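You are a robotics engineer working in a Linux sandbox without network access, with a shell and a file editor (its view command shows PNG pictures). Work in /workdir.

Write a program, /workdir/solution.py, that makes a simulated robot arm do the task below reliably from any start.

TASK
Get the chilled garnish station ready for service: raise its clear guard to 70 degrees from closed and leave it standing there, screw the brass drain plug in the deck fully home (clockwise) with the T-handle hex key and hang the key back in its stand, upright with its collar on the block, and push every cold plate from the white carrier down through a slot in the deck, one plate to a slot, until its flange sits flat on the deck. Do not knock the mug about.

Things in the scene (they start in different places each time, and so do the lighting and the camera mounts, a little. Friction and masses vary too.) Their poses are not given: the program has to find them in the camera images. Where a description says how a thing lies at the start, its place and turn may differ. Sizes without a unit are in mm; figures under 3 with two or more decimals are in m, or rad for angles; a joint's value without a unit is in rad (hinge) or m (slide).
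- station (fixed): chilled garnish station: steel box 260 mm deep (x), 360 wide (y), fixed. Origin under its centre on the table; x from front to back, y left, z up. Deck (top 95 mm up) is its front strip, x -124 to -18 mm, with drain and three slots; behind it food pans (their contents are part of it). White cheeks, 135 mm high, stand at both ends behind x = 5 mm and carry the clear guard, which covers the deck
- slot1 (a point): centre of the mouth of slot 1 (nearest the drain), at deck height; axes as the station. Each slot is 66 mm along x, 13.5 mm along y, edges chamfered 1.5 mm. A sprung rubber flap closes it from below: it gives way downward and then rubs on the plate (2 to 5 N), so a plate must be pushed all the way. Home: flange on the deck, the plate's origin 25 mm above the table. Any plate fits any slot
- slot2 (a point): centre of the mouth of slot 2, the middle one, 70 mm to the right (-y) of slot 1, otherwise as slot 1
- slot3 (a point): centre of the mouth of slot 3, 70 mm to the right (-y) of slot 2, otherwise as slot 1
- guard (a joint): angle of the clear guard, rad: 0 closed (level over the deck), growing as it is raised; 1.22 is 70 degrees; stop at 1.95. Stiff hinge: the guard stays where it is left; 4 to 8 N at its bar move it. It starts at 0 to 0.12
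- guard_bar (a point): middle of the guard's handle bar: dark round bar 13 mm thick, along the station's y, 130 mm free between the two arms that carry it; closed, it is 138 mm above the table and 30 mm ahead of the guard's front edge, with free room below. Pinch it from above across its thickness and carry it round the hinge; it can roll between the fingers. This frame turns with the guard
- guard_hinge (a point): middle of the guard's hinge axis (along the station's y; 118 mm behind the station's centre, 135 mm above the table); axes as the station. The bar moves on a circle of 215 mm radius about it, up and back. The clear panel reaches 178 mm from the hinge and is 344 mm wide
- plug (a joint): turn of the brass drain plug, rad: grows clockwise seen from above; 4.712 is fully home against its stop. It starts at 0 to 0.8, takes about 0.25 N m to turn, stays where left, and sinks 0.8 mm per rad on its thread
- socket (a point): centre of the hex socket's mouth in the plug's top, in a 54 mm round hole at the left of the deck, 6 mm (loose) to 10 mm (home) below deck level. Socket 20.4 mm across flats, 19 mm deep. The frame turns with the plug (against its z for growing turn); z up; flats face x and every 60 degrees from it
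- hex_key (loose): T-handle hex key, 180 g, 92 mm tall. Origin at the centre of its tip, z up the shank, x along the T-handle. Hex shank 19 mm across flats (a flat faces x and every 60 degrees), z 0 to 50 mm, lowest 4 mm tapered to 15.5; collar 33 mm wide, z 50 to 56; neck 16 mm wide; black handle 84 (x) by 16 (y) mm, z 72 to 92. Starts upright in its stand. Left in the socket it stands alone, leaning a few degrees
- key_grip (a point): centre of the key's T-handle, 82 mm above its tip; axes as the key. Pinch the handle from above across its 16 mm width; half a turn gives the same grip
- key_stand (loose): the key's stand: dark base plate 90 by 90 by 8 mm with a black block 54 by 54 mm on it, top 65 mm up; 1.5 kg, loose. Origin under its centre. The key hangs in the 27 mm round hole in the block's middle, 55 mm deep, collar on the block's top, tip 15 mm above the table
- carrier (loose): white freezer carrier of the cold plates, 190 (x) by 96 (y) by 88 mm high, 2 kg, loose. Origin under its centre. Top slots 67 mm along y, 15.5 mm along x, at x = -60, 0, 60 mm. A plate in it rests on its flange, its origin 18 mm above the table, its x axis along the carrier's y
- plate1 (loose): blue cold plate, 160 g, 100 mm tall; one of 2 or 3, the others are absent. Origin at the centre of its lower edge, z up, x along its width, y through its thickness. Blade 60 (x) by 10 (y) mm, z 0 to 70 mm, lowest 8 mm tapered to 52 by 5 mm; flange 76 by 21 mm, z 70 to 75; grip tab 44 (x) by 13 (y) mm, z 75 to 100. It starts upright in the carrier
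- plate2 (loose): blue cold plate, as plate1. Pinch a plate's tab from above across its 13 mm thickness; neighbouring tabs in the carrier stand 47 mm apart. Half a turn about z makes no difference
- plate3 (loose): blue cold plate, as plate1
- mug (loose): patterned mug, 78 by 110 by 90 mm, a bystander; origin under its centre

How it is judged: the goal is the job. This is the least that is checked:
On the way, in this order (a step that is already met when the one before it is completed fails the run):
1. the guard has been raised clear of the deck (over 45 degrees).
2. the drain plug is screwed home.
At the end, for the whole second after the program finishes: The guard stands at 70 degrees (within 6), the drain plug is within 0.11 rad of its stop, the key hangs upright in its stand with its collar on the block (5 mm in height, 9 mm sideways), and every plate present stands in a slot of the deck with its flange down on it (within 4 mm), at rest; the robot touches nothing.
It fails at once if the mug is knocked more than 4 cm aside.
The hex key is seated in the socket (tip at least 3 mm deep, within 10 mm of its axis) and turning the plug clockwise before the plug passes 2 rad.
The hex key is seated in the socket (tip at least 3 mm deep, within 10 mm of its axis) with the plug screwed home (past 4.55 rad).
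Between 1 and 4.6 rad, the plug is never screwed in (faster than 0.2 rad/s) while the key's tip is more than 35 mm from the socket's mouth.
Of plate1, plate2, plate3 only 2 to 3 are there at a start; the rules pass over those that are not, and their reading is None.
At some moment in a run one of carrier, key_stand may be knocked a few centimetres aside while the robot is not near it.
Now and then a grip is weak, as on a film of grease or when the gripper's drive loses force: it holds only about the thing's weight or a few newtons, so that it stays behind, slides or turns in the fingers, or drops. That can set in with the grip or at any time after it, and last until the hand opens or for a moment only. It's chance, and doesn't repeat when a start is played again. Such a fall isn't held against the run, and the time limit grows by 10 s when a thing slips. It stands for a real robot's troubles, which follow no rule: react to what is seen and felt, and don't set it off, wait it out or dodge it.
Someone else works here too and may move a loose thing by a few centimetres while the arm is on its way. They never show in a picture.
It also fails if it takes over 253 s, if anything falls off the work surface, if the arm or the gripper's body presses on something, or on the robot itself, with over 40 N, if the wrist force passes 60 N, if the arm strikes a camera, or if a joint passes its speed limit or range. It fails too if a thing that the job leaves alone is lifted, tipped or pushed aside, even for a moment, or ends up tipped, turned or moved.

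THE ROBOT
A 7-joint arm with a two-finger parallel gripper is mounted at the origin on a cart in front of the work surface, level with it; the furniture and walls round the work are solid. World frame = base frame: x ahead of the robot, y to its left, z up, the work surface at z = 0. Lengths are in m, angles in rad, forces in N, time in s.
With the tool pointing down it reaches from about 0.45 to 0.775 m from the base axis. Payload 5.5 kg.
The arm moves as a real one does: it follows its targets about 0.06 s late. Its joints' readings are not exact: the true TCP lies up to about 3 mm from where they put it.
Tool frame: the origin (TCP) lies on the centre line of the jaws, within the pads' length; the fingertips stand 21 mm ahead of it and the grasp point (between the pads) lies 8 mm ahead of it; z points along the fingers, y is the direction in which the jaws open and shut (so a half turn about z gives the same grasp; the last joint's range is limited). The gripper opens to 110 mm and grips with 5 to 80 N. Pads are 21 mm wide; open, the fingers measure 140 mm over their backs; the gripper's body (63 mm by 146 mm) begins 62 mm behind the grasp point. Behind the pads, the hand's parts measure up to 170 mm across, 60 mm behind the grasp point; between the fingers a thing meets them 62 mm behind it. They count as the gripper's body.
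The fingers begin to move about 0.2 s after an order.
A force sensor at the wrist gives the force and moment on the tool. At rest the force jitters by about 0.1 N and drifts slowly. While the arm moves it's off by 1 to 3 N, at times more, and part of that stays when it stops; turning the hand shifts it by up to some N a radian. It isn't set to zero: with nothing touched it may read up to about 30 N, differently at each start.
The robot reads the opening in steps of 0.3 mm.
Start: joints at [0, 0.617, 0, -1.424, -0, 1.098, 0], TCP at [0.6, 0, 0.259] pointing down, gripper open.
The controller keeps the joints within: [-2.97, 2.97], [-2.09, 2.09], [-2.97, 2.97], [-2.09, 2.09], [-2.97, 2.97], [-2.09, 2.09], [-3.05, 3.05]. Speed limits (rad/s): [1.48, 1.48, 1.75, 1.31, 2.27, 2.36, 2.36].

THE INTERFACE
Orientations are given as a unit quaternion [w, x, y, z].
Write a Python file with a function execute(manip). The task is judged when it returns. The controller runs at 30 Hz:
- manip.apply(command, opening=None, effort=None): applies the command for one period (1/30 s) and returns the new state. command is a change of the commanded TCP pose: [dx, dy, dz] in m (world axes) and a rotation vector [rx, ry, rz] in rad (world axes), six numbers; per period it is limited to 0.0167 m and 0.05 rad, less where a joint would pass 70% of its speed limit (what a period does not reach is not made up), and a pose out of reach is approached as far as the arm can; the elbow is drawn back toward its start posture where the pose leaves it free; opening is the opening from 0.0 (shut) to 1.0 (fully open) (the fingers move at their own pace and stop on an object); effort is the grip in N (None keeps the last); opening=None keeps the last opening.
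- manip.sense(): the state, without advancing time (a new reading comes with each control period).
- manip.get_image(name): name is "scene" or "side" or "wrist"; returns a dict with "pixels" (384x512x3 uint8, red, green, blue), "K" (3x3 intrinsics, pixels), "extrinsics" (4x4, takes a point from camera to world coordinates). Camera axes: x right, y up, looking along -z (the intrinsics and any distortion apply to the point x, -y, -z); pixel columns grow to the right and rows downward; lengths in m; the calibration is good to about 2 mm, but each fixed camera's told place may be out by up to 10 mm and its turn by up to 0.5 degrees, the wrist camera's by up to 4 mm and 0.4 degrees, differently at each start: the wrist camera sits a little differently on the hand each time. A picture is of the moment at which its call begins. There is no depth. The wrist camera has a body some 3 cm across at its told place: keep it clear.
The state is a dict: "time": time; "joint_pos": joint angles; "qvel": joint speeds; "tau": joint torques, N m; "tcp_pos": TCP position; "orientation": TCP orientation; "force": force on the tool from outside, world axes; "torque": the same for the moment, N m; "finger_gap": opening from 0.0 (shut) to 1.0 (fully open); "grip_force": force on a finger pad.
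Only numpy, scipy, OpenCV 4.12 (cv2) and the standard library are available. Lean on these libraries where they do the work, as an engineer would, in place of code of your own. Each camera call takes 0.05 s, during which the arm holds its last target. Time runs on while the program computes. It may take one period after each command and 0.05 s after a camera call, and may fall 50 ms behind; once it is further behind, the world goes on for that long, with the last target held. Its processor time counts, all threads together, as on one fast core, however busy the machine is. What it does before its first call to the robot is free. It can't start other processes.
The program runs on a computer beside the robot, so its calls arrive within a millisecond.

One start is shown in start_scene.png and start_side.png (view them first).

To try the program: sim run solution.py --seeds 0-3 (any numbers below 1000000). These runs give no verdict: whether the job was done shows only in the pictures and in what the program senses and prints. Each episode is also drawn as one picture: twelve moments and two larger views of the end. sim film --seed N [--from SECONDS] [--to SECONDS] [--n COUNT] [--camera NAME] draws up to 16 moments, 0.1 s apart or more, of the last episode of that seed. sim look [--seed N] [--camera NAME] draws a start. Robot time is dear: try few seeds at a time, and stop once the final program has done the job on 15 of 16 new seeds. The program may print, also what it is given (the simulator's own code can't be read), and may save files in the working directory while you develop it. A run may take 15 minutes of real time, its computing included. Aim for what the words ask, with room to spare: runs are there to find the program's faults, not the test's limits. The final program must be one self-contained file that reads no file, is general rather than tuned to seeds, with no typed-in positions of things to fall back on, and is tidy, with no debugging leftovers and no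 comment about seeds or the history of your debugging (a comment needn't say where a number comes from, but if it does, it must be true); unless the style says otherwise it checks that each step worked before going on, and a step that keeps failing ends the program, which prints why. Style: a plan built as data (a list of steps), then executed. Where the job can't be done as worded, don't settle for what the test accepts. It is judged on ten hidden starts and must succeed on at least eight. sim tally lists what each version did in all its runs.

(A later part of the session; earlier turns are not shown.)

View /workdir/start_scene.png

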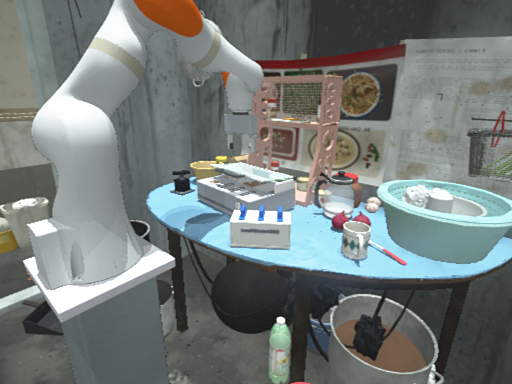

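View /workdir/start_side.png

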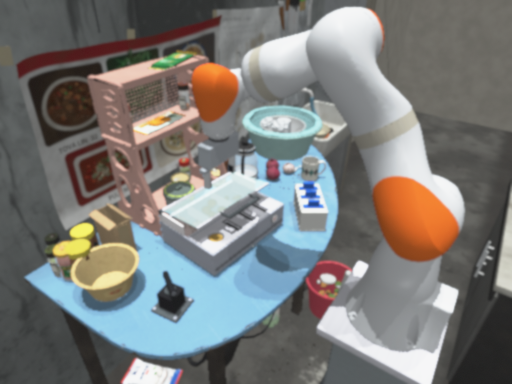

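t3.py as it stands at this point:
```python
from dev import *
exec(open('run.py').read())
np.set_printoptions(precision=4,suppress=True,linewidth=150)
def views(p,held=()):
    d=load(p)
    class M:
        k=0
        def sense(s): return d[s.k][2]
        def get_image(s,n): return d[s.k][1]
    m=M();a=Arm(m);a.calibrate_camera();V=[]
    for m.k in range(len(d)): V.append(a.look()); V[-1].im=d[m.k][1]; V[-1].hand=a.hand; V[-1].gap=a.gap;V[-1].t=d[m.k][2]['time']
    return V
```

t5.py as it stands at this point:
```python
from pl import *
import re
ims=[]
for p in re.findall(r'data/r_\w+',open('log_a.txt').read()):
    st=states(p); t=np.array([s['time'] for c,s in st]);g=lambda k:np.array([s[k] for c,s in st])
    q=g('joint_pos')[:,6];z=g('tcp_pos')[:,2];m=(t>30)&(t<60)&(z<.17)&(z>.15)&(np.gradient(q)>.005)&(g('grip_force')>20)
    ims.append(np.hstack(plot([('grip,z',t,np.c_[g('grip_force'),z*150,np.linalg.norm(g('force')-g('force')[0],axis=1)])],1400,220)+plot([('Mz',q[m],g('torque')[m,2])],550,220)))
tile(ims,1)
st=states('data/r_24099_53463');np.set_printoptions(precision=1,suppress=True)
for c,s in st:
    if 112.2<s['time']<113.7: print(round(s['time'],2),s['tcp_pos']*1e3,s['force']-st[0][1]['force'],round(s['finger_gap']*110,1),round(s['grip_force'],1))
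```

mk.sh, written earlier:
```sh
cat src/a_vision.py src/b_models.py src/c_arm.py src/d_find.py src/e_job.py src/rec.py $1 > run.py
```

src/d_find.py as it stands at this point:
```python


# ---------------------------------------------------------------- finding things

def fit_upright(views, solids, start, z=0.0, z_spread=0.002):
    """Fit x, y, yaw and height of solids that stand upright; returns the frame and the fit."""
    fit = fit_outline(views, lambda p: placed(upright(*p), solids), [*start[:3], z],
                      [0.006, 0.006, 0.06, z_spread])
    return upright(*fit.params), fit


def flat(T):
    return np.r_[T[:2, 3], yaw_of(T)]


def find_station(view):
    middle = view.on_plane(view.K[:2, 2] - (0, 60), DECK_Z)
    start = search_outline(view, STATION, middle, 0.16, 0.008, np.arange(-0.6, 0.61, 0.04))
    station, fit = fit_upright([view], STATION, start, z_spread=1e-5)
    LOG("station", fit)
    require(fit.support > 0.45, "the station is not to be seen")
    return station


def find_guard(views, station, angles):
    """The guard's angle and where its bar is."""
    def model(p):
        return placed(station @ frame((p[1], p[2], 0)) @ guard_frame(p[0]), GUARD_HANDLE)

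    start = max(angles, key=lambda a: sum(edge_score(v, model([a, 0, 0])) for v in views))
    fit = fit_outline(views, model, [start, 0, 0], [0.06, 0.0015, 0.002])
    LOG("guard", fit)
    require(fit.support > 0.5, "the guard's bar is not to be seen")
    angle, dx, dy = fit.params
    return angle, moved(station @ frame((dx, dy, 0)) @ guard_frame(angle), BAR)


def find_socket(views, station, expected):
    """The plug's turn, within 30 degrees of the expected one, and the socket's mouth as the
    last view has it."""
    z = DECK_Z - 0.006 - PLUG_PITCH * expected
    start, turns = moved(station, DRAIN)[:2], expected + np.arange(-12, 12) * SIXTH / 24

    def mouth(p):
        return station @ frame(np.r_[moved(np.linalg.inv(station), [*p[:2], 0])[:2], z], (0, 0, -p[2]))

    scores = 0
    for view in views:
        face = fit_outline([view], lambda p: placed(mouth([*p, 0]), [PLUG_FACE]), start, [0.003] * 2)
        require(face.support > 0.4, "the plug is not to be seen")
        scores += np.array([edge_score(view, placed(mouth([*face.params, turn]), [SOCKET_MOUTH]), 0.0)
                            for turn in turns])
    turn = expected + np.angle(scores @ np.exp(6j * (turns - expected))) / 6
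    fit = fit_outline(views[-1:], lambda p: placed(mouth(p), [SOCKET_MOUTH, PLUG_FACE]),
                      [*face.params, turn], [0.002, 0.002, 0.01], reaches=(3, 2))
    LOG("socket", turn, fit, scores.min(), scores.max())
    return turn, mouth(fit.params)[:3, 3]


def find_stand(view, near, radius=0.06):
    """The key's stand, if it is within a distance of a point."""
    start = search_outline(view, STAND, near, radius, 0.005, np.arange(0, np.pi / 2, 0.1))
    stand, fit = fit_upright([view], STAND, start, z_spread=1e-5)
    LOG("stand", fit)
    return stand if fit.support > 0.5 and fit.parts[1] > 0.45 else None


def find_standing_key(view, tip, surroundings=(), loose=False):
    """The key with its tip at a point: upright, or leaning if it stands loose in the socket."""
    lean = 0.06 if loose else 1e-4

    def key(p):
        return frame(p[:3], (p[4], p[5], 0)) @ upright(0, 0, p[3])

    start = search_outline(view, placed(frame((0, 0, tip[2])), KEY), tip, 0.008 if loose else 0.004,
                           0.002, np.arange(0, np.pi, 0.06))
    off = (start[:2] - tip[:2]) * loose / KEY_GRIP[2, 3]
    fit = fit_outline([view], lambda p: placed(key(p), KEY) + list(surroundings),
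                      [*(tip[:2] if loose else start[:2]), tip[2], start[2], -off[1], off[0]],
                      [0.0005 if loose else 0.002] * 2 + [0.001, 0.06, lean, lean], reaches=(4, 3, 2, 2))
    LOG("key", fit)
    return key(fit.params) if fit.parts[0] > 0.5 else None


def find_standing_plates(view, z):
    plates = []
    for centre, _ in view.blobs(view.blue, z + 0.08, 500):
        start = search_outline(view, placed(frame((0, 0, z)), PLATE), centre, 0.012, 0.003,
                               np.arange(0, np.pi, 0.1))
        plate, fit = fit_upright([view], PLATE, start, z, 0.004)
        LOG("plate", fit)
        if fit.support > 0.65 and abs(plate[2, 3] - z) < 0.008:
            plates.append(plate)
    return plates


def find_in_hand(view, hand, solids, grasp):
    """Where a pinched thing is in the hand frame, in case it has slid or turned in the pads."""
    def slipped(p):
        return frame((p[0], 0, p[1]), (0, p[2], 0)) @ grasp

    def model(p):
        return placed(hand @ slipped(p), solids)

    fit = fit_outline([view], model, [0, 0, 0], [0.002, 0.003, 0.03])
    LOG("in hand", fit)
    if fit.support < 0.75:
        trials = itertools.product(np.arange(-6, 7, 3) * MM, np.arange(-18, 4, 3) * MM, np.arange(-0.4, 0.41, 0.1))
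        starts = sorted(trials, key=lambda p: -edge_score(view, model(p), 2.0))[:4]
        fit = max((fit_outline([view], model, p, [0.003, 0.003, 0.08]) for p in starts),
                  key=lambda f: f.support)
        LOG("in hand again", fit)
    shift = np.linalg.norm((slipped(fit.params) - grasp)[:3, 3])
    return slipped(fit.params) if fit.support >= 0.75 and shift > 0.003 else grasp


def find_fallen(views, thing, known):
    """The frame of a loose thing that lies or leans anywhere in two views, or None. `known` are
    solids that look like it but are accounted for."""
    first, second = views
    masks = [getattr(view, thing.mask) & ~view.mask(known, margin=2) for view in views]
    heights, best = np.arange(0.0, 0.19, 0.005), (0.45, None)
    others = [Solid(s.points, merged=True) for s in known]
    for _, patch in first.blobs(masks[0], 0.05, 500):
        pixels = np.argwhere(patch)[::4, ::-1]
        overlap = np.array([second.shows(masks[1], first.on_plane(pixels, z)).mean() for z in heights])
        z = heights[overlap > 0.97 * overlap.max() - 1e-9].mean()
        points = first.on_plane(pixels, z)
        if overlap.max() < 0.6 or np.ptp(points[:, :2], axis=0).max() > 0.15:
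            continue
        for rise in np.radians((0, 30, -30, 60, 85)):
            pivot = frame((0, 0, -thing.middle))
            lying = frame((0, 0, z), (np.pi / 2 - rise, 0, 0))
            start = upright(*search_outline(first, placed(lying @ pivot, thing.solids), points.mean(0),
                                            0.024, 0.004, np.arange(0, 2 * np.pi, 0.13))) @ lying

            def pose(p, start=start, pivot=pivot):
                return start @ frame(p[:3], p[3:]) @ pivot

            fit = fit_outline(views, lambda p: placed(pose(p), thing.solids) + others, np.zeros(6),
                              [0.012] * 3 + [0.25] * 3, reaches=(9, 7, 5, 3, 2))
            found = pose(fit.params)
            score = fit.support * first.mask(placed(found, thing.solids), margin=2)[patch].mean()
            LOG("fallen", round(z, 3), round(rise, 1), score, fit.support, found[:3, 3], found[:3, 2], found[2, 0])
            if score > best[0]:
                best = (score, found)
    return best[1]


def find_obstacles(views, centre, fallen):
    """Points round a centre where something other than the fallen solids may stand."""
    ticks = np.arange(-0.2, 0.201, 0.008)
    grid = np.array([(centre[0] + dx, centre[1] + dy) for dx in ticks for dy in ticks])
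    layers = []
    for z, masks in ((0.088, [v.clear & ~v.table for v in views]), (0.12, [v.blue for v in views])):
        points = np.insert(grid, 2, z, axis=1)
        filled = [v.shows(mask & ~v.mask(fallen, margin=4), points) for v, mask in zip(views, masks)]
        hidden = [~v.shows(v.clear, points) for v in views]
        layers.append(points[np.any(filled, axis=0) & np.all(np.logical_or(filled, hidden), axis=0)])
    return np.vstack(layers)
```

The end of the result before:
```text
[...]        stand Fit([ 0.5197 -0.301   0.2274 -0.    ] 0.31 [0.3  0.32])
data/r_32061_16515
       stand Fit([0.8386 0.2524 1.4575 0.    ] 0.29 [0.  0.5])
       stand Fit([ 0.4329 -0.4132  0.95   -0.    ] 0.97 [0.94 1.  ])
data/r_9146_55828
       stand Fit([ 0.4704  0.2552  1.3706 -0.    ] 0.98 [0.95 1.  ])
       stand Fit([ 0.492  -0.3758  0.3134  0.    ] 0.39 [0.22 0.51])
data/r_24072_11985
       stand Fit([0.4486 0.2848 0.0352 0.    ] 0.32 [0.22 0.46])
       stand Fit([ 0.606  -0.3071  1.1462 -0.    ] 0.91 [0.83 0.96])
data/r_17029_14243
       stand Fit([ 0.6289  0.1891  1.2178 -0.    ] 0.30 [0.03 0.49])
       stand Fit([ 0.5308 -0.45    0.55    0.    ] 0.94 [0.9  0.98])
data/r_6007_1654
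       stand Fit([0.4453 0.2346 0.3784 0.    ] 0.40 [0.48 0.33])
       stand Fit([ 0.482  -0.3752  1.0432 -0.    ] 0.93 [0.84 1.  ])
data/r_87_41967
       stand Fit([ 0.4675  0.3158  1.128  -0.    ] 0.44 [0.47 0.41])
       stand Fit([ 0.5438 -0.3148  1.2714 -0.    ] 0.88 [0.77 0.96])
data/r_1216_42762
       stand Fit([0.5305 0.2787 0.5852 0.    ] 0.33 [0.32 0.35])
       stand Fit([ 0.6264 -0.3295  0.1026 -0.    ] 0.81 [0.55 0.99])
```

```bash
cd /workdir; sed -i 's/fit.support > 0.5 and fit.parts\[1\] > 0.45/fit.support > 0.52 and fit.parts[1] > 0.45/' src/d_find.py; cat > src/drop.py <<'E'
import random
_apply=Rec.apply; DROP={'at':None,'done':set(),'step':None}
def apply(s,c,opening=None,effort=None):
    t=s.states[-1][1]['time'] if s.states else 0
    if DROP['at'] is not None:
        if DROP.get('open') is None and t>DROP['at']:
            opening=s.states[-1][1]['finger_gap']+.022; DROP['open']=t; print('   DROP at',t,s.states[-1][1]['tcp_pos'])
        elif DROP.get('open') is not None and t>DROP['open']+.3:
            opening=0.; DROP['at']=DROP['open']=None
    return _apply(s,c,opening,effort)
Rec.apply=apply
_draw=Job.draw_out
def draw_out(self,d):
    _draw(self,d)
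    if self.attempt==0 and DROP['step'] not in DROP['done']:
        DROP['done'].add(DROP['step']); DROP['at']=self.arm.state['time']+random.Random(int(self.station[0,3]*1e3)+len(DROP['done'])).uniform(0.1,2.4)
Job.draw_out=draw_out
def tag(st):
    def act(job,*a): DROP['step']=st.name; st.action(job,*a)
    return st._replace(action=act,tries=3)
PLAN=[tag(s) for s in PLAN if any(w in s.name for w in KEEP)]
E
(echo 'KEEP=("calib","find","raise","measure","load")'; cat src/drop.py) > src/dp.py; (echo 'KEEP=("calib","find","raise","measure","screw","hang")'; cat src/drop.py) > src/dk.py
sh mk.sh src/dp.py; cp run.py run_dp.py; sh mk.sh src/dk.py; cp run.py run_dk.py; sh mk.sh
sim run run_dp.py --seeds 5-7 > log_dp.txt 2>&1; sim run run_dk.py --seeds 8-10 > log_dk.txt 2>&1;  grep -hvE "^ +(plate|stand|key|station|deck|guard|fallen|socket) |done: (ca|fi|ra|me)" log_dp.txt log_dk.txt
```

```text
seed 5: ran (188.85 s, 3.57 s of it while the program computed)
  peaks (forces smoothed over 0.04 s; joint_speed as a share of its limit): {'wrist_N': 21.47, 'joint_speed': 0.67}; upsets: ['key_stand knocked at 52.2 s']
  printed:
    data/r_22044_10939
           pinch [-0.0158 -0.4092  0.1069] 0.1577
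       DROP at 36.3167 [ 0.4471 -0.1423  0.2389]
           in hand Fit([ 0.0003  0.0013 -0.0069] 0.96 [0.   0.96])
      36.9 s  failed to load plate 1: the grip gave way
           option 40 [ 0.4407 -0.2415  0.0994 -1.6537  0.0554  0.0763] 44.0000 False 0.0149
           down [-0.  0.  0.  0.  0.  0.]
           option 40 [ 0.4548  0.0442  0.1056 -1.6331 -0.7732 -0.0104] 44.0000 True 0.0068
           down [0.     0.0001 0.0066 0.     0.     0.    ]
           in hand Fit([ 0.0018 -0.0001 -0.0088] 0.71 [1.   0.54 0.67])
           in hand again Fit([ 0.002   0.0001 -0.0071] 0.72 [1.   0.62 0.66])
           insert (0, 0) True -0.0073 [-0.5032 -4.3212  8.2655 -2.0834  0.0877  0.0007] [ 0.     -0.0002 -0.013   0.      0.      0.    ]
           inserted [-2.4584  0.1791 18.8818 -2.5234 -0.0299 -0.2376] [ 0.     -0.0015  0.0012  0.      0.      0.    ] 43.3271 59.9540
           loaded Fit([ 0.4471 -0.1432 -0.0671  0.0259] 1.00 [1. 1.]) [-0.072  -0.1059  0.0259]
      88.0 s  done: load plate 1
           pinch [-0.0017 -0.3512  0.1074] 0.1000
       DROP at 98.5917 [ 0.4469 -0.1258  0.243 ]
      99.2 s  failed to load plate 2: the grip gave way
           option 20 [ 0.4322  0.0036  0.1047 -1.1766  0.0364  0.0439] 44.0000 False 0.0079
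           down [-0.      0.      0.0059 -0.      0.      0.    ]
           option 39 [ 0.4553  0.0427  0.1073 -1.6206 -0.7571 -0.0199] 44.0000 True 0.0081
           down [-0.      0.      0.0052 -0.      0.      0.    ]
           in hand Fit([ 0.0001 -0.0019 -0.0296] 0.76 [1.   0.83 0.67])
           insert (0, 0) True -0.0075 [ 0.6296  4.2447  3.4476  1.5299 -0.1211  0.1477] [ 0.      0.0003 -0.013   0.      0.     -0.    ]
           inserted [-0.5059 -2.0909 16.9177  2.15    0.4898  0.2921] [ 0.      0.0009  0.0023  0.      0.     -0.    ] 43.3271 59.9334
           loaded Fit([ 0.451  -0.0736 -0.0656  0.0254] 1.00 [1. 1.]) [-0.0728 -0.0361  0.0254]
     144.3 s  done: load plate 2
           pinch [ 0.0131 -0.294   0.1071] 0.0481
       DROP at 154.0083 [ 0.4412 -0.1701  0.243 ]
     154.6 s  failed to load plate 3: the grip gave way
           option 40 [ 0.4515 -0.0535  0.1438 -1.6572 -0.3023 -0.0218] 44.0000 True 0.0453
           down [-0.  0.  0.  0. -0.  0.]
              the grip is weak (15 N): taking hold again
           in hand Fit([0.0005 0.0023 0.0023] 0.80 [1.   0.77 0.74])
           insert (0, 0) False -0.0024 [-0.8416  0.7058 17.1857 -1.8904  0.3698 -0.1089] [ 0.     -0.     -0.0074  0.      0.      0.    ]
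           insert (3.5, 0) False -0.0023 [-2.2604  1.034  23.0633 -2.3816  0.5205 -0.216 ] [ 0.      0.     -0.0073  0.      0.      0.    ]
           insert (-3.5, 0) True -0.0077 [-0.02   -0.236  -0.017   0.0204  0.011  -0.0047] [ 0.    -0.    -0.013  0.     0.     0.   ]
           inserted [-3.5131  1.5289 20.2624 -2.0514  0.4413 -0.3178] [-0.0002 -0.0036 -0.0021  0.      0.      0.    ] 43.3271 59.9699
           loaded Fit([ 0.4561 -0.0043 -0.0655  0.0261] 0.97 [0.86 1.  ]) [-0.0724  0.0333  0.0261]
     187.5 s  done: load plate 3
seed 6: ran (114.94 s, 1.66 s of it while the program computed)
  peaks (forces smoothed over 0.04 s; joint_speed as a share of its limit): {'wrist_N': 20.76, 'joint_speed': 0.69}; upsets: ['carrier knocked at 18.4 s']
  printed:
    data/r_24099_42672
           pinch [0.0734 0.4297 0.107 ] 0.1797
       DROP at 34.8333 [0.5721 0.3984 0.1832]
      35.4 s  failed to load plate 1: the grip gave way
           pinch [0.0748 0.4317 0.1071] 0.1816
           in hand Fit([ 0.0001  0.0004 -0.0164] 1.00 [1. 1.])
           insert (0, 0) True -0.0076 [-0.8739 -0.0421  2.9208 -0.076   0.112   0.0103] [ 0.     0.    -0.013  0.     0.     0.   ]
           inserted [-5.4097 -0.6252 23.7584 -0.0143  1.0885 -0.0026] [ 0.     -0.     -0.0003  0.      0.      0.    ] 12.7759 45.0077
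           loaded Fit([ 0.4852 -0.149   0.1091  0.0259] 1.00 [0. 1.]) [-0.0719 -0.1063  0.0259]
      52.5 s  done: load plate 1
           pinch [0.0304 0.3877 0.1075] 0.1386
       DROP at 61.775 [0.5336 0.3528 0.191 ]
      62.3 s  failed to load plate 2: the grip gave way
           pinch [0.0324 0.3921 0.107 ] 0.1427
           in hand Fit([0.0005 0.001  0.0029] 0.95 [0.57 1.  ])
           insert (0, 0) True -0.0076 [-0.17   -0.2333  3.4658 -0.1212  0.1159  0.0031] [ 0.     0.    -0.013  0.     0.     0.   ]
           inserted [-4.3828 -2.0624 21.6123 -0.2467  0.9417 -0.0212] [ 0.     -0.     -0.0002  0.      0.      0.    ] 12.7759 45.0062
           loaded Fit([ 0.4777 -0.0797  0.1091  0.0261] 0.98 [0.   0.98]) [-0.0719 -0.0366  0.0261]
      78.6 s  done: load plate 2
           pinch [-0.0136  0.3461  0.1069] 0.1034
       DROP at 89.4583 [ 0.4697 -0.0087  0.2391]
           in hand Fit([0.0005 0.0008 0.0016] 0.92 [0.57 0.96])
      90.0 s  failed to load plate 3: the grip gave way
           option 44 [ 0.4682 -0.0095  0.1845 -1.4603  0.0179  0.048 ] 44.0000 True 0.0745
           down [ 0.  0.  0. -0.  0.  0.]
              the grip is weak (17 N): taking hold again
           in hand Fit([ 0.0014 -0.0006 -0.0129] 0.87 [1.   0.88 0.79])
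           insert (0, 0) True -0.0076 [-0.5262  0.5001  3.0424  0.0853  0.1123  0.0119] [ 0.     0.    -0.013 -0.     0.     0.   ]
           inserted [-5.8713 -3.1923 20.6312 -0.5212  0.5928  0.001 ] [ 0.     -0.      0.0027 -0.      0.      0.    ] 43.3271 59.9076
           loaded Fit([ 0.4692 -0.0102  0.1043  0.0254] 1.00 [1. 1.]) [-0.0727  0.0334  0.0254]
     113.6 s  done: load plate 3
seed 7: ran (207.39 s, 4.71 s of it while the program computed)
  peaks (forces smoothed over 0.04 s; joint_speed as a share of its limit): {'wrist_N': 24.76, 'joint_speed': 0.7}; upsets: ['carrier knocked at 28.1 s']
  printed:
    data/r_17052_26311
           pinch [-0.0937  0.2713  0.1071] 0.0985
           pinch [-0.1091  0.2627  0.1091] 0.0984
       DROP at 36.7667 [0.436  0.1228 0.243 ]
      37.4 s  failed to load plate 1: the grip gave way
           option 22 [ 0.5037  0.0066  0.1067 -0.8072  0.0611 -0.0263] 44.0000 False 0.0099
           down [-0.     -0.      0.0015 -0.      0.     -0.    ]
           option 40 [ 0.4377  0.155   0.1047 -1.6726 -0.7861 -0.0131] 44.0000 True 0.0058
           down [-0.      0.      0.0078 -0.      0.      0.    ]
              the grip is weak (30 N): taking hold again
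           in hand Fit([ 0.0014 -0.001  -0.0058] 0.95 [1.   0.73 0.99])
           insert (0, 0) True -0.0074 [-0.3319 -3.4325  6.5828 -1.6751  0.1407  0.0786] [-0.     -0.0001 -0.013   0.      0.      0.    ]
           inserted [ 0.0593 -0.8055 15.7736 -2.1259  0.6093  0.0035] [-0.     -0.0015  0.0009  0.      0.      0.    ] 43.3271 60.0209
           loaded Fit([ 0.4276 -0.0329 -0.0818  0.0274] 0.99 [1.   0.98]) [-0.0719 -0.1055  0.0274]
      89.4 s  done: load plate 1
           pinch [-0.0549  0.288   0.1066] 0.0930
       DROP at 99.6833 [0.4425 0.1931 0.243 ]
     100.3 s  failed to load plate 2: the grip gave way
           option 34 [ 0.4846  0.0717  0.1028 -0.988  -0.0647 -0.0222] 44.0000 False 0.0063
           down [-0.      0.      0.0055 -0.      0.     -0.    ]
           option 40 [ 0.4375  0.1537  0.1056 -1.6731 -0.7787 -0.0144] 44.0000 True 0.0066
           down [-0.     0.     0.007  0.     0.    -0.   ]
           in hand Fit([0.003  0.0025 0.0168] 0.54 [0.81 0.35 0.5 ])
           in hand again Fit([0.003  0.0025 0.017 ] 0.56 [0.93 0.35 0.5 ])
           insert (0, 0) True -0.0074 [-0.4999 -2.8315  6.5986 -1.602   0.0212 -0.0261] [ 0.    -0.    -0.013  0.     0.    -0.   ]
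           inserted [-2.6789  0.3345 15.7887 -2.1255  0.0872 -0.2364] [ 0.     -0.001   0.0013  0.      0.     -0.    ] 43.3271 59.8460
           loaded Fit([ 0.4325  0.0364 -0.079   0.0271] 0.99 [1.   0.98]) [-0.0728 -0.036   0.0271]
     151.5 s  done: load plate 2
           pinch [-0.0008  0.3144  0.1065] 0.0862
              the grip is weak (4 N): taking hold again
       DROP at 161.3917 [0.5332 0.3805 0.2162]
     162.0 s  failed to load plate 3: the grip gave way
           option 23 [ 0.4192  0.369   0.0952  0.2682 -0.8216 -0.1436] 44.0000 True 0.0021
           down [0.     0.     0.0045 0.     0.     0.    ]
           in hand Fit([ 0.0019 -0.0032  0.0028] 0.54 [0.04 0.48 0.7 ])
           in hand again Fit([ 0.0049 -0.0036  0.0418] 0.58 [0.88 0.13 0.73])
           insert (0, 0) False -0.0042 [-0.5071 -1.8229  9.6139 -1.6981  0.2356  0.741 ] [ 0.    -0.    -0.009  0.     0.    -0.   ]
           insert (3.5, 0) False 0.0044 [ 1.6209 -0.066  20.9845 -2.5162  0.2464  0.1524] [ 0.      0.     -0.0006  0.      0.     -0.    ]
           insert (-3.5, 0) False -0.0035 [-0.0444  2.2689  8.2655 -0.6134  0.075   0.5879] [ 0.      0.     -0.0083  0.      0.     -0.    ]
           insert (0, 3.5) False -0.0031 [ 2.709  -2.1513 11.6697 -2.0174 -0.2348  0.6741] [ 0.     -0.     -0.0079  0.      0.     -0.    ]
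           insert (0, -3.5) False -0.0035 [-0.4786 -1.8889  6.6606 -1.3481  0.1926  0.4686] [ 0.      0.     -0.0083  0.      0.     -0.    ]
           insert (8, 0) False 0.0044 [ 1.1563  0.4884 21.6568 -2.5942  0.2564  0.1467] [ 0.      0.     -0.0006  0.      0.     -0.    ]
           insert (-8, 0) False 0.0043 [-0.7619  1.1636 18.5654 -2.0792  0.2795 -0.0746] [ 0.      0.     -0.0007  0.      0.     -0.    ]
     192.9 s  failed to load plate 3: the opening was not found
           in hand Fit([ 0.0017 -0.0031  0.0008] 0.53 [0.04 0.44 0.7 ])
           in hand again Fit([ 0.0052 -0.003   0.0513] 0.57 [0.92 0.11 0.71])
           insert (0, 0) False -0.0042 [-0.4713 -1.7109 10.1063 -1.7303  0.2456  0.7483] [ 0.    -0.    -0.009  0.     0.    -0.   ]
           insert (3.5, 0) False 0.0044 [ 1.4026  0.2602 20.8459 -2.5319  0.2436  0.1448] [ 0.      0.     -0.0006  0.      0.     -0.    ]
           insert (-3.5, 0) False -0.0036 [-0.1015  1.9361  8.4281 -0.6208  0.0756  0.5878] [ 0.      0.     -0.0083  0.      0.     -0.    ]
           insert (0, 3.5) False -0.0031 [ 2.5835 -2.23   11.7283 -2.0147 -0.2635  0.6682] [ 0.     -0.     -0.0079  0.      0.     -0.    ]
           insert (0, -3.5) False -0.0035 [-0.384  -2.1599  6.8523 -1.3569  0.197   0.4507] [ 0.      0.     -0.0083  0.      0.     -0.    ]
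           insert (8, 0) False 0.0044 [ 1.4834 -0.0402 21.7697 -2.6043  0.2489  0.1508] [ 0.      0.     -0.0006  0.      0.     -0.    ]
           insert (-8, 0) False 0.0042 [-0.2924  1.0831 18.5251 -2.0853  0.2786 -0.0765] [ 0.      0.     -0.0007  0.      0.     -0.    ]
     206.0 s  failed to load plate 3: the opening was not found
    Giving up: could not load plate 3 in 3 tries.
seed 5 drawn, picture: /workdir/pics/film_23_5.png
seed 6 drawn, picture: /workdir/pics/film_23_6.png
seed 7 drawn, picture: /workdir/pics/film_23_7.png
3 run
seed 8: ran (62.28 s, 3.02 s of it while the program computed)
  peaks (forces smoothed over 0.04 s; joint_speed as a share of its limit): {'wrist_N': 23.31, 'joint_speed': 0.7}; upsets: ['key_stand knocked at 14.5 s']
  printed:
    data/r_1002_48674
           pinch [0.0821 0.3179 0.0968] 0.0731
       DROP at 36.2583 [0.5076 0.2589 0.2429]
      36.8 s  failed to screw the plug home: the grip gave way
           option 10 [ 0.3958  0.2365  0.0244  1.9809 -0.4494  0.0404] 84.0000 True 0.0136
           down [0.     0.     0.0114 0.     0.     0.    ]
      51.5 s  failed to screw the plug home: it does not come out
      60.4 s  failed to screw the plug home: the key is not to be seen
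    Giving up: could not screw the plug home in 3 tries.
seed 9: ran (76.65 s, 1.02 s of it while the program computed)
  peaks (forces smoothed over 0.04 s; joint_speed as a share of its limit): {'wrist_N': 11.57, 'joint_speed': 0.58}; upsets: ['key_stand knocked at 36.5 s']
  printed:
    data/r_6098_50440
           pinch [-0.0064  0.2624  0.0972] 0.0232
       DROP at 36.4333 [0.4902 0.1379 0.2206]
           in hand Fit([ 0.0002 -0.0025  0.002 ] 0.90 [0.96 0.92 0.   0.73])
      37.0 s  failed to screw the plug home: the grip gave way
           pinch [-0.0725  0.1119  0.1524] 0.0699
           in hand Fit([-0.0017 -0.0069 -0.0292] 0.93 [0.92 0.94 0.   0.91])
           insert (0, 0) True -0.0077 [-0.2974  0.1646 -0.4549 -0.0032  0.0004  0.0032] [ 0.     0.    -0.013  0.     0.     0.   ]
           inserted [-1.846  -0.2169 16.084  -0.2066  0.4506 -0.0121] [0.     0.     0.0003 0.     0.     0.    ] 15.5533 50.0281
           stop 4.7837 [ 1.0413 -0.2385 -1.3768  0.1089 -0.5471  0.35  ] 15.5533 [ 0.5792  0.5943 -0.3988 -1.8184  0.3243  0.763   2.8067]
      64.7 s  done: screw the plug home
           hang [-0.0524  0.3096  0.1039] 0.0674
           in hand Fit([-0.      0.0007  0.0277] 0.94 [1.   0.94 0.   0.8 ])
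           insert (0, 0) True -0.0077 [-0.1553  0.0865 -0.3255 -0.0082  0.0017 -0.0037] [-0.     0.    -0.013  0.     0.     0.   ]
           inserted [-1.7983 -1.1993 12.9826 -0.3935  0.5513  0.002 ] [-0.      0.      0.0005  0.      0.      0.    ] 15.5533 49.9988
      75.1 s  done: hang the key
seed 10: ran (74.18 s, 4.46 s of it while the program computed)
  peaks (forces smoothed over 0.04 s; joint_speed as a share of its limit): {'wrist_N': 22.23, 'joint_speed': 0.65}; upsets: ['carrier knocked at 15.1 s']
  printed:
    data/r_32061_5213
           pinch [-0.1342 -0.3662  0.0967] 0.1592
       DROP at 36.8167 [ 0.4935 -0.2615  0.2429]
      37.4 s  failed to screw the plug home: the grip gave way
           option 18 [ 0.516  -0.1112  0.105   1.229   0.0477 -0.0063] 84.0000 False 0.0099
           down [-0.0002  0.      0.0034  0.      0.      0.    ]
      63.9 s  failed to screw the plug home: the fallen key lies where the hand cannot get at it
      72.1 s  failed to screw the plug home: the fallen key lies where the hand cannot get at it
    Giving up: could not screw the plug home in 3 tries.
seed 8 drawn, picture: /workdir/pics/film_26_8.png
seed 9 drawn, picture: /workdir/pics/film_26_9.png
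seed 10 drawn, picture: /workdir/pics/film_26_10.png
3 run
```

```bash
cd /workdir; grep -E "fallen|seed|failed|key F|stand F" log_dk.txt | cut -c1-150; cat > t5.py <<'E'
from t3 import *
ims=[]
for p,t0 in(('data/r_1002_48674',38),('data/r_32061_5213',38),('data/r_17052_26311',165)):
    V=[v for v in views(p+'.pkl') if v.t>t0]
    if '17052' in p: V=V[:4]
    for v in V[:8]:
        im=draw(v.im,v,[],1,.7); cv2.putText(im,'%.1f'%v.t,(5,375),0,.6,(0,255,255)); ims.append(im)
    while len(ims)%4: ims.append(ims[0]*0)
tile(ims,4)
E
python3 t5.py
```

View /workdir/a.png

```text
seed 8: ran (62.28 s, 3.02 s of it while the program computed)
           stand Fit([ 0.6181  0.2099  0.3776 -0.    ] 0.90 [0.83 0.95])
           stand Fit([ 0.6232  0.2646  0.372  -0.    ] 0.83 [0.68 0.94])
           stand Fit([ 0.6232  0.2646  0.3719 -0.    ] 0.83 [0.68 0.94])
           key Fit([ 0.6234  0.2681  0.0148  2.2726 -0.      0.    ] 0.88 [0.81 0.   0.86 0.8  0.99])
           stand Fit([ 0.6241  0.2653  0.373  -0.    ] 0.92 [0.87 0.96])
           key Fit([ 0.6243  0.2688  0.014   2.2747 -0.      0.    ] 0.92 [0.85 0.   0.96 0.96 0.96])
      36.8 s  failed to screw the plug home: the grip gave way
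           stand Fit([ 0.6234  0.2649  0.3755 -0.    ] 0.96 [0.91 0.99])
           stand Fit([ 0.6234  0.2649  0.3755 -0.    ] 0.96 [0.91 0.99])
           key Fit([0.6284 0.2678 0.0149 2.445  0.     0.    ] 0.74 [0.39 0.   0.57 0.88 0.99])
           fallen 0.0080 0.0000 0.0970 0.3546 [0.4729 0.4655 0.017 ] [ 0.6623  0.7102 -0.2387] -0.2060
           fallen 0.0080 0.5000 0.0977 0.3467 [ 0.474   0.5037 -0.0638] [0.6236 0.3131 0.7163] 0.4623
           fallen 0.0080 -0.5000 0.1257 0.3427 [0.623  0.4898 0.0191] [-0.828   0.4805 -0.2891] 0.1488
           fallen 0.0080 1.0000 0.1568 0.6400 [ 0.5723  0.5652 -0.0631] [ 0.0218 -0.6671  0.7447] 0.0320
           fallen 0.0080 1.5000 0.0856 0.2422 [ 0.5326  0.5287 -0.0636] [0.0233 0.0208 0.9995] -0.0244
           fallen 0.0270 0.0000 0.3855 0.3897 [ 0.3844  0.3021 -0.0196] [ 0.1132 -0.9371  0.3303] -0.1045
           fallen 0.0270 0.5000 0.3247 0.3565 [ 0.4085  0.1657 -0.036 ] [-0.1524  0.724   0.6728] -0.1396
           fallen 0.0270 -0.5000 0.3105 0.3357 [0.4015 0.1575 0.0592] [-0.072   0.8296 -0.5537] 0.0138
           fallen 0.0270 1.0000 0.4745 0.4796 [ 0.4011  0.2684 -0.0561] [-0.1036 -0.5162  0.8502] 0.1924
           fallen 0.0270 1.5000 0.5600 0.5600 [ 0.3956  0.2298 -0.0574] [0.0024 0.0822 0.9966] -0.0363
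      51.5 s  failed to screw the plug home: it does not come out
           stand Fit([ 0.6235  0.2648  0.374  -0.    ] 0.94 [0.89 0.98])
           stand Fit([ 0.6235  0.2648  0.374  -0.    ] 0.94 [0.89 0.98])
           key Fit([ 0.624   0.2628  0.015   2.6411 -0.      0.    ] 0.72 [0.28 0.   0.86 0.85 0.99])
           fallen 0.0020 0.0000 0.2093 0.5567 [0.4371 0.553  0.0316] [ 0.3318 -0.8514 -0.4063] -0.0547
           fallen 0.0020 0.5000 0.3356 0.4706 [ 0.4704  0.5595 -0.0421] [ 0.1579 -0.8465  0.5083] 0.1249
           fallen 0.0020 -0.5000 0.2894 0.4921 [0.4552 0.5532 0.0435] [ 0.2394 -0.7958 -0.5562] -0.2220
           fallen 0.0020 1.0000 0.2119 0.5310 [ 0.4592  0.5211 -0.0713] [ 0.2222 -0.4375  0.8713] -0.0530
           fallen 0.0020 1.5000 0.1622 0.4906 [ 0.469   0.5159 -0.0883] [0.0366 0.0548 0.9978] 0.0556
      60.4 s  failed to screw the plug home: the key is not to be seen
seed 9: ran (76.65 s, 1.02 s of it while the program computed)
           stand Fit([ 0.5446  0.2933  1.0876 -0.    ] 0.80 [0.59 0.96])
           stand Fit([ 0.5441  0.2937  1.0845 -0.    ] 0.78 [0.61 0.9 ])
           stand Fit([ 0.5441  0.2937  1.0845 -0.    ] 0.78 [0.61 0.9 ])
           key Fit([0.5439 0.2936 0.0152 0.7739 0.     0.    ] 0.89 [0.87 0.   1.   0.73 0.98])
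           stand Fit([ 0.5443  0.2942  1.0851 -0.    ] 0.84 [0.74 0.93])
           key Fit([0.544  0.2939 0.0141 0.7737 0.     0.    ] 0.89 [0.87 0.   0.97 0.85 0.93])
      37.0 s  failed to screw the plug home: the grip gave way
           key Fit([ 0.4907  0.1382  0.0704  2.1243 -0.0006 -0.0038] 0.87 [0.85 0.   1.  ])
           key Fit([0.4901 0.1382 0.0704 2.1239 0.0189 0.0135] 0.91 [0.93 0.   0.83])
           stand Fit([ 0.4923  0.3367  1.0854 -0.    ] 0.97 [0.96 0.98])
           stand Fit([ 0.4925  0.337   1.0855 -0.    ] 0.92 [0.86 0.98])
           stand Fit([ 0.4925  0.3369  1.0847 -0.    ] 0.83 [0.68 0.97])
           key Fit([ 0.492   0.3368  0.014   0.085   0.     -0.    ] 0.88 [0.87 0.   1.   0.75 0.97])
seed 10: ran (74.18 s, 4.46 s of it while the program computed)
           stand Fit([ 0.4329 -0.4131  0.9511 -0.    ] 0.99 [0.97 1.  ])
           stand Fit([ 0.4334 -0.4131  0.95   -0.    ] 0.81 [0.7  0.88])
           stand Fit([ 0.4334 -0.4131  0.9507 -0.    ] 0.81 [0.7  0.88])
           key Fit([ 0.4333 -0.4135  0.0147  1.692   0.      0.    ] 0.91 [0.82 0.   1.   0.87 0.99])
           stand Fit([ 0.4337 -0.4143  0.9482 -0.    ] 0.93 [0.87 0.99])
           key Fit([ 0.4336 -0.4142  0.0144  1.6894 -0.     -0.    ] 0.91 [0.76 0.   1.   0.99 0.99])
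      37.4 s  failed to screw the plug home: the grip gave way
           stand Fit([ 0.4334 -0.4131  0.9503 -0.    ] 0.97 [0.93 1.  ])
           stand Fit([ 0.4334 -0.4131  0.9508 -0.    ] 0.97 [0.93 1.  ])
           key Fit([ 0.4322 -0.414   0.0147  1.5336  0.      0.    ] 0.69 [0.16 0.   0.79 0.91 1.  ])
           fallen 0.1000 0.0000 0.9860 0.9860 [ 0.4891 -0.1865  0.123 ] [ 0.328   0.9186 -0.2204] -0.0063
           fallen 0.1000 0.5000 0.6377 0.6377 [ 0.4819 -0.1782  0.0804] [0.4443 0.7774 0.4452] 0.4958
           fallen 0.1000 -0.5000 0.9860 0.9860 [ 0.4892 -0.1865  0.1233] [ 0.3263  0.9183 -0.2243] -0.0030
           fallen 0.1000 1.0000 0.6066 0.7326 [ 0.5366 -0.0641  0.0415] [-0.2458 -0.5805  0.7763] 0.0428
           fallen 0.1000 1.5000 0.6283 0.6742 [ 0.5128 -0.119   0.0245] [0.0454 0.0859 0.9953] -0.0175
           fallen 0.0220 0.0000 0.4220 0.4326 [ 0.7122 -0.4034  0.0527] [-0.9571  0.0667 -0.282 ] 0.1723
           fallen 0.0220 0.5000 0.3102 0.3543 [ 0.6411 -0.4748 -0.0377] [-0.0321  0.8103  0.5851] -0.0296
           fallen 0.0220 -0.5000 0.3237 0.3290 [ 0.6645 -0.3879  0.0607] [-0.5059 -0.6703 -0.543 ] 0.0746
           fallen 0.0220 1.0000 0.1812 0.3229 [ 0.6169 -0.4118 -0.0457] [0.3042 0.1822 0.935 ] 0.2312
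           fallen 0.0220 1.5000 0.1709 0.4340 [ 0.6473 -0.4648 -0.0586] [-0.3114  0.2781  0.9087] -0.4155
           fallen 0.1000 0.0000 0.6129 0.6129 [0.4233 0.3883 0.0855] [ 0.1408 -0.9821  0.1255] 0.1105
           fallen 0.1000 0.5000 0.7297 0.7297 [0.4222 0.3746 0.0545] [ 0.1516 -0.844   0.5145] 0.0536
           fallen 0.1000 -0.5000 0.7872 0.7872 [0.4277 0.383  0.1296] [ 0.1104 -0.9009 -0.4198] 0.3081
           fallen 0.1000 1.0000 0.4793 0.4844 [0.4247 0.362  0.0105] [ 0.0968 -0.506   0.8571] 0.0175
           fallen 0.1000 1.5000 0.4667 0.4667 [0.4399 0.3011 0.0215] [-0.0504  0.0171  0.9986] 0.0461
      63.9 s  failed to screw the plug home: the fallen key lies where the hand cannot get at it
           stand Fit([ 0.4334 -0.4132  0.9494 -0.    ] 0.97 [0.92 1.  ])
           stand Fit([ 0.4334 -0.4132  0.9499 -0.    ] 0.97 [0.92 1.  ])
           key Fit([ 0.4317 -0.4143  0.0151  1.4267 -0.     -0.    ] 0.69 [0.16 0.   0.74 0.89 1.  ])
           fallen 0.0750 0.0000 0.6761 0.6761 [ 0.7518 -0.0631  0.0967] [-0.9599  0.1012 -0.2616] -0.4776
           fallen 0.0750 0.5000 0.6714 0.6714 [ 0.7533 -0.043   0.0548] [-0.9649 -0.1454  0.2185] -0.4628
           fallen 0.0750 -0.5000 0.4390 0.4390 [ 0.6095 -0.0131  0.0808] [ 0.8888 -0.2398 -0.3906] -0.2017
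           fallen 0.0750 1.0000 0.4876 0.4876 [ 0.6523 -0.0123 -0.0064] [ 0.3568 -0.2517  0.8996] 0.1875
           fallen 0.0750 1.5000 0.0000 0.4368 [ 0.6608 -0.0268 -0.0013] [0.091  0.0314 0.9954] -0.0920
      72.1 s  failed to screw the plug home: the fallen key lies where the hand cannot get at it
seed 8 drawn, picture: /workdir/pics/film_26_8.png
seed 9 drawn, picture: /workdir/pics/film_26_9.png
seed 10 drawn, picture: /workdir/pics/film_26_10.png
```

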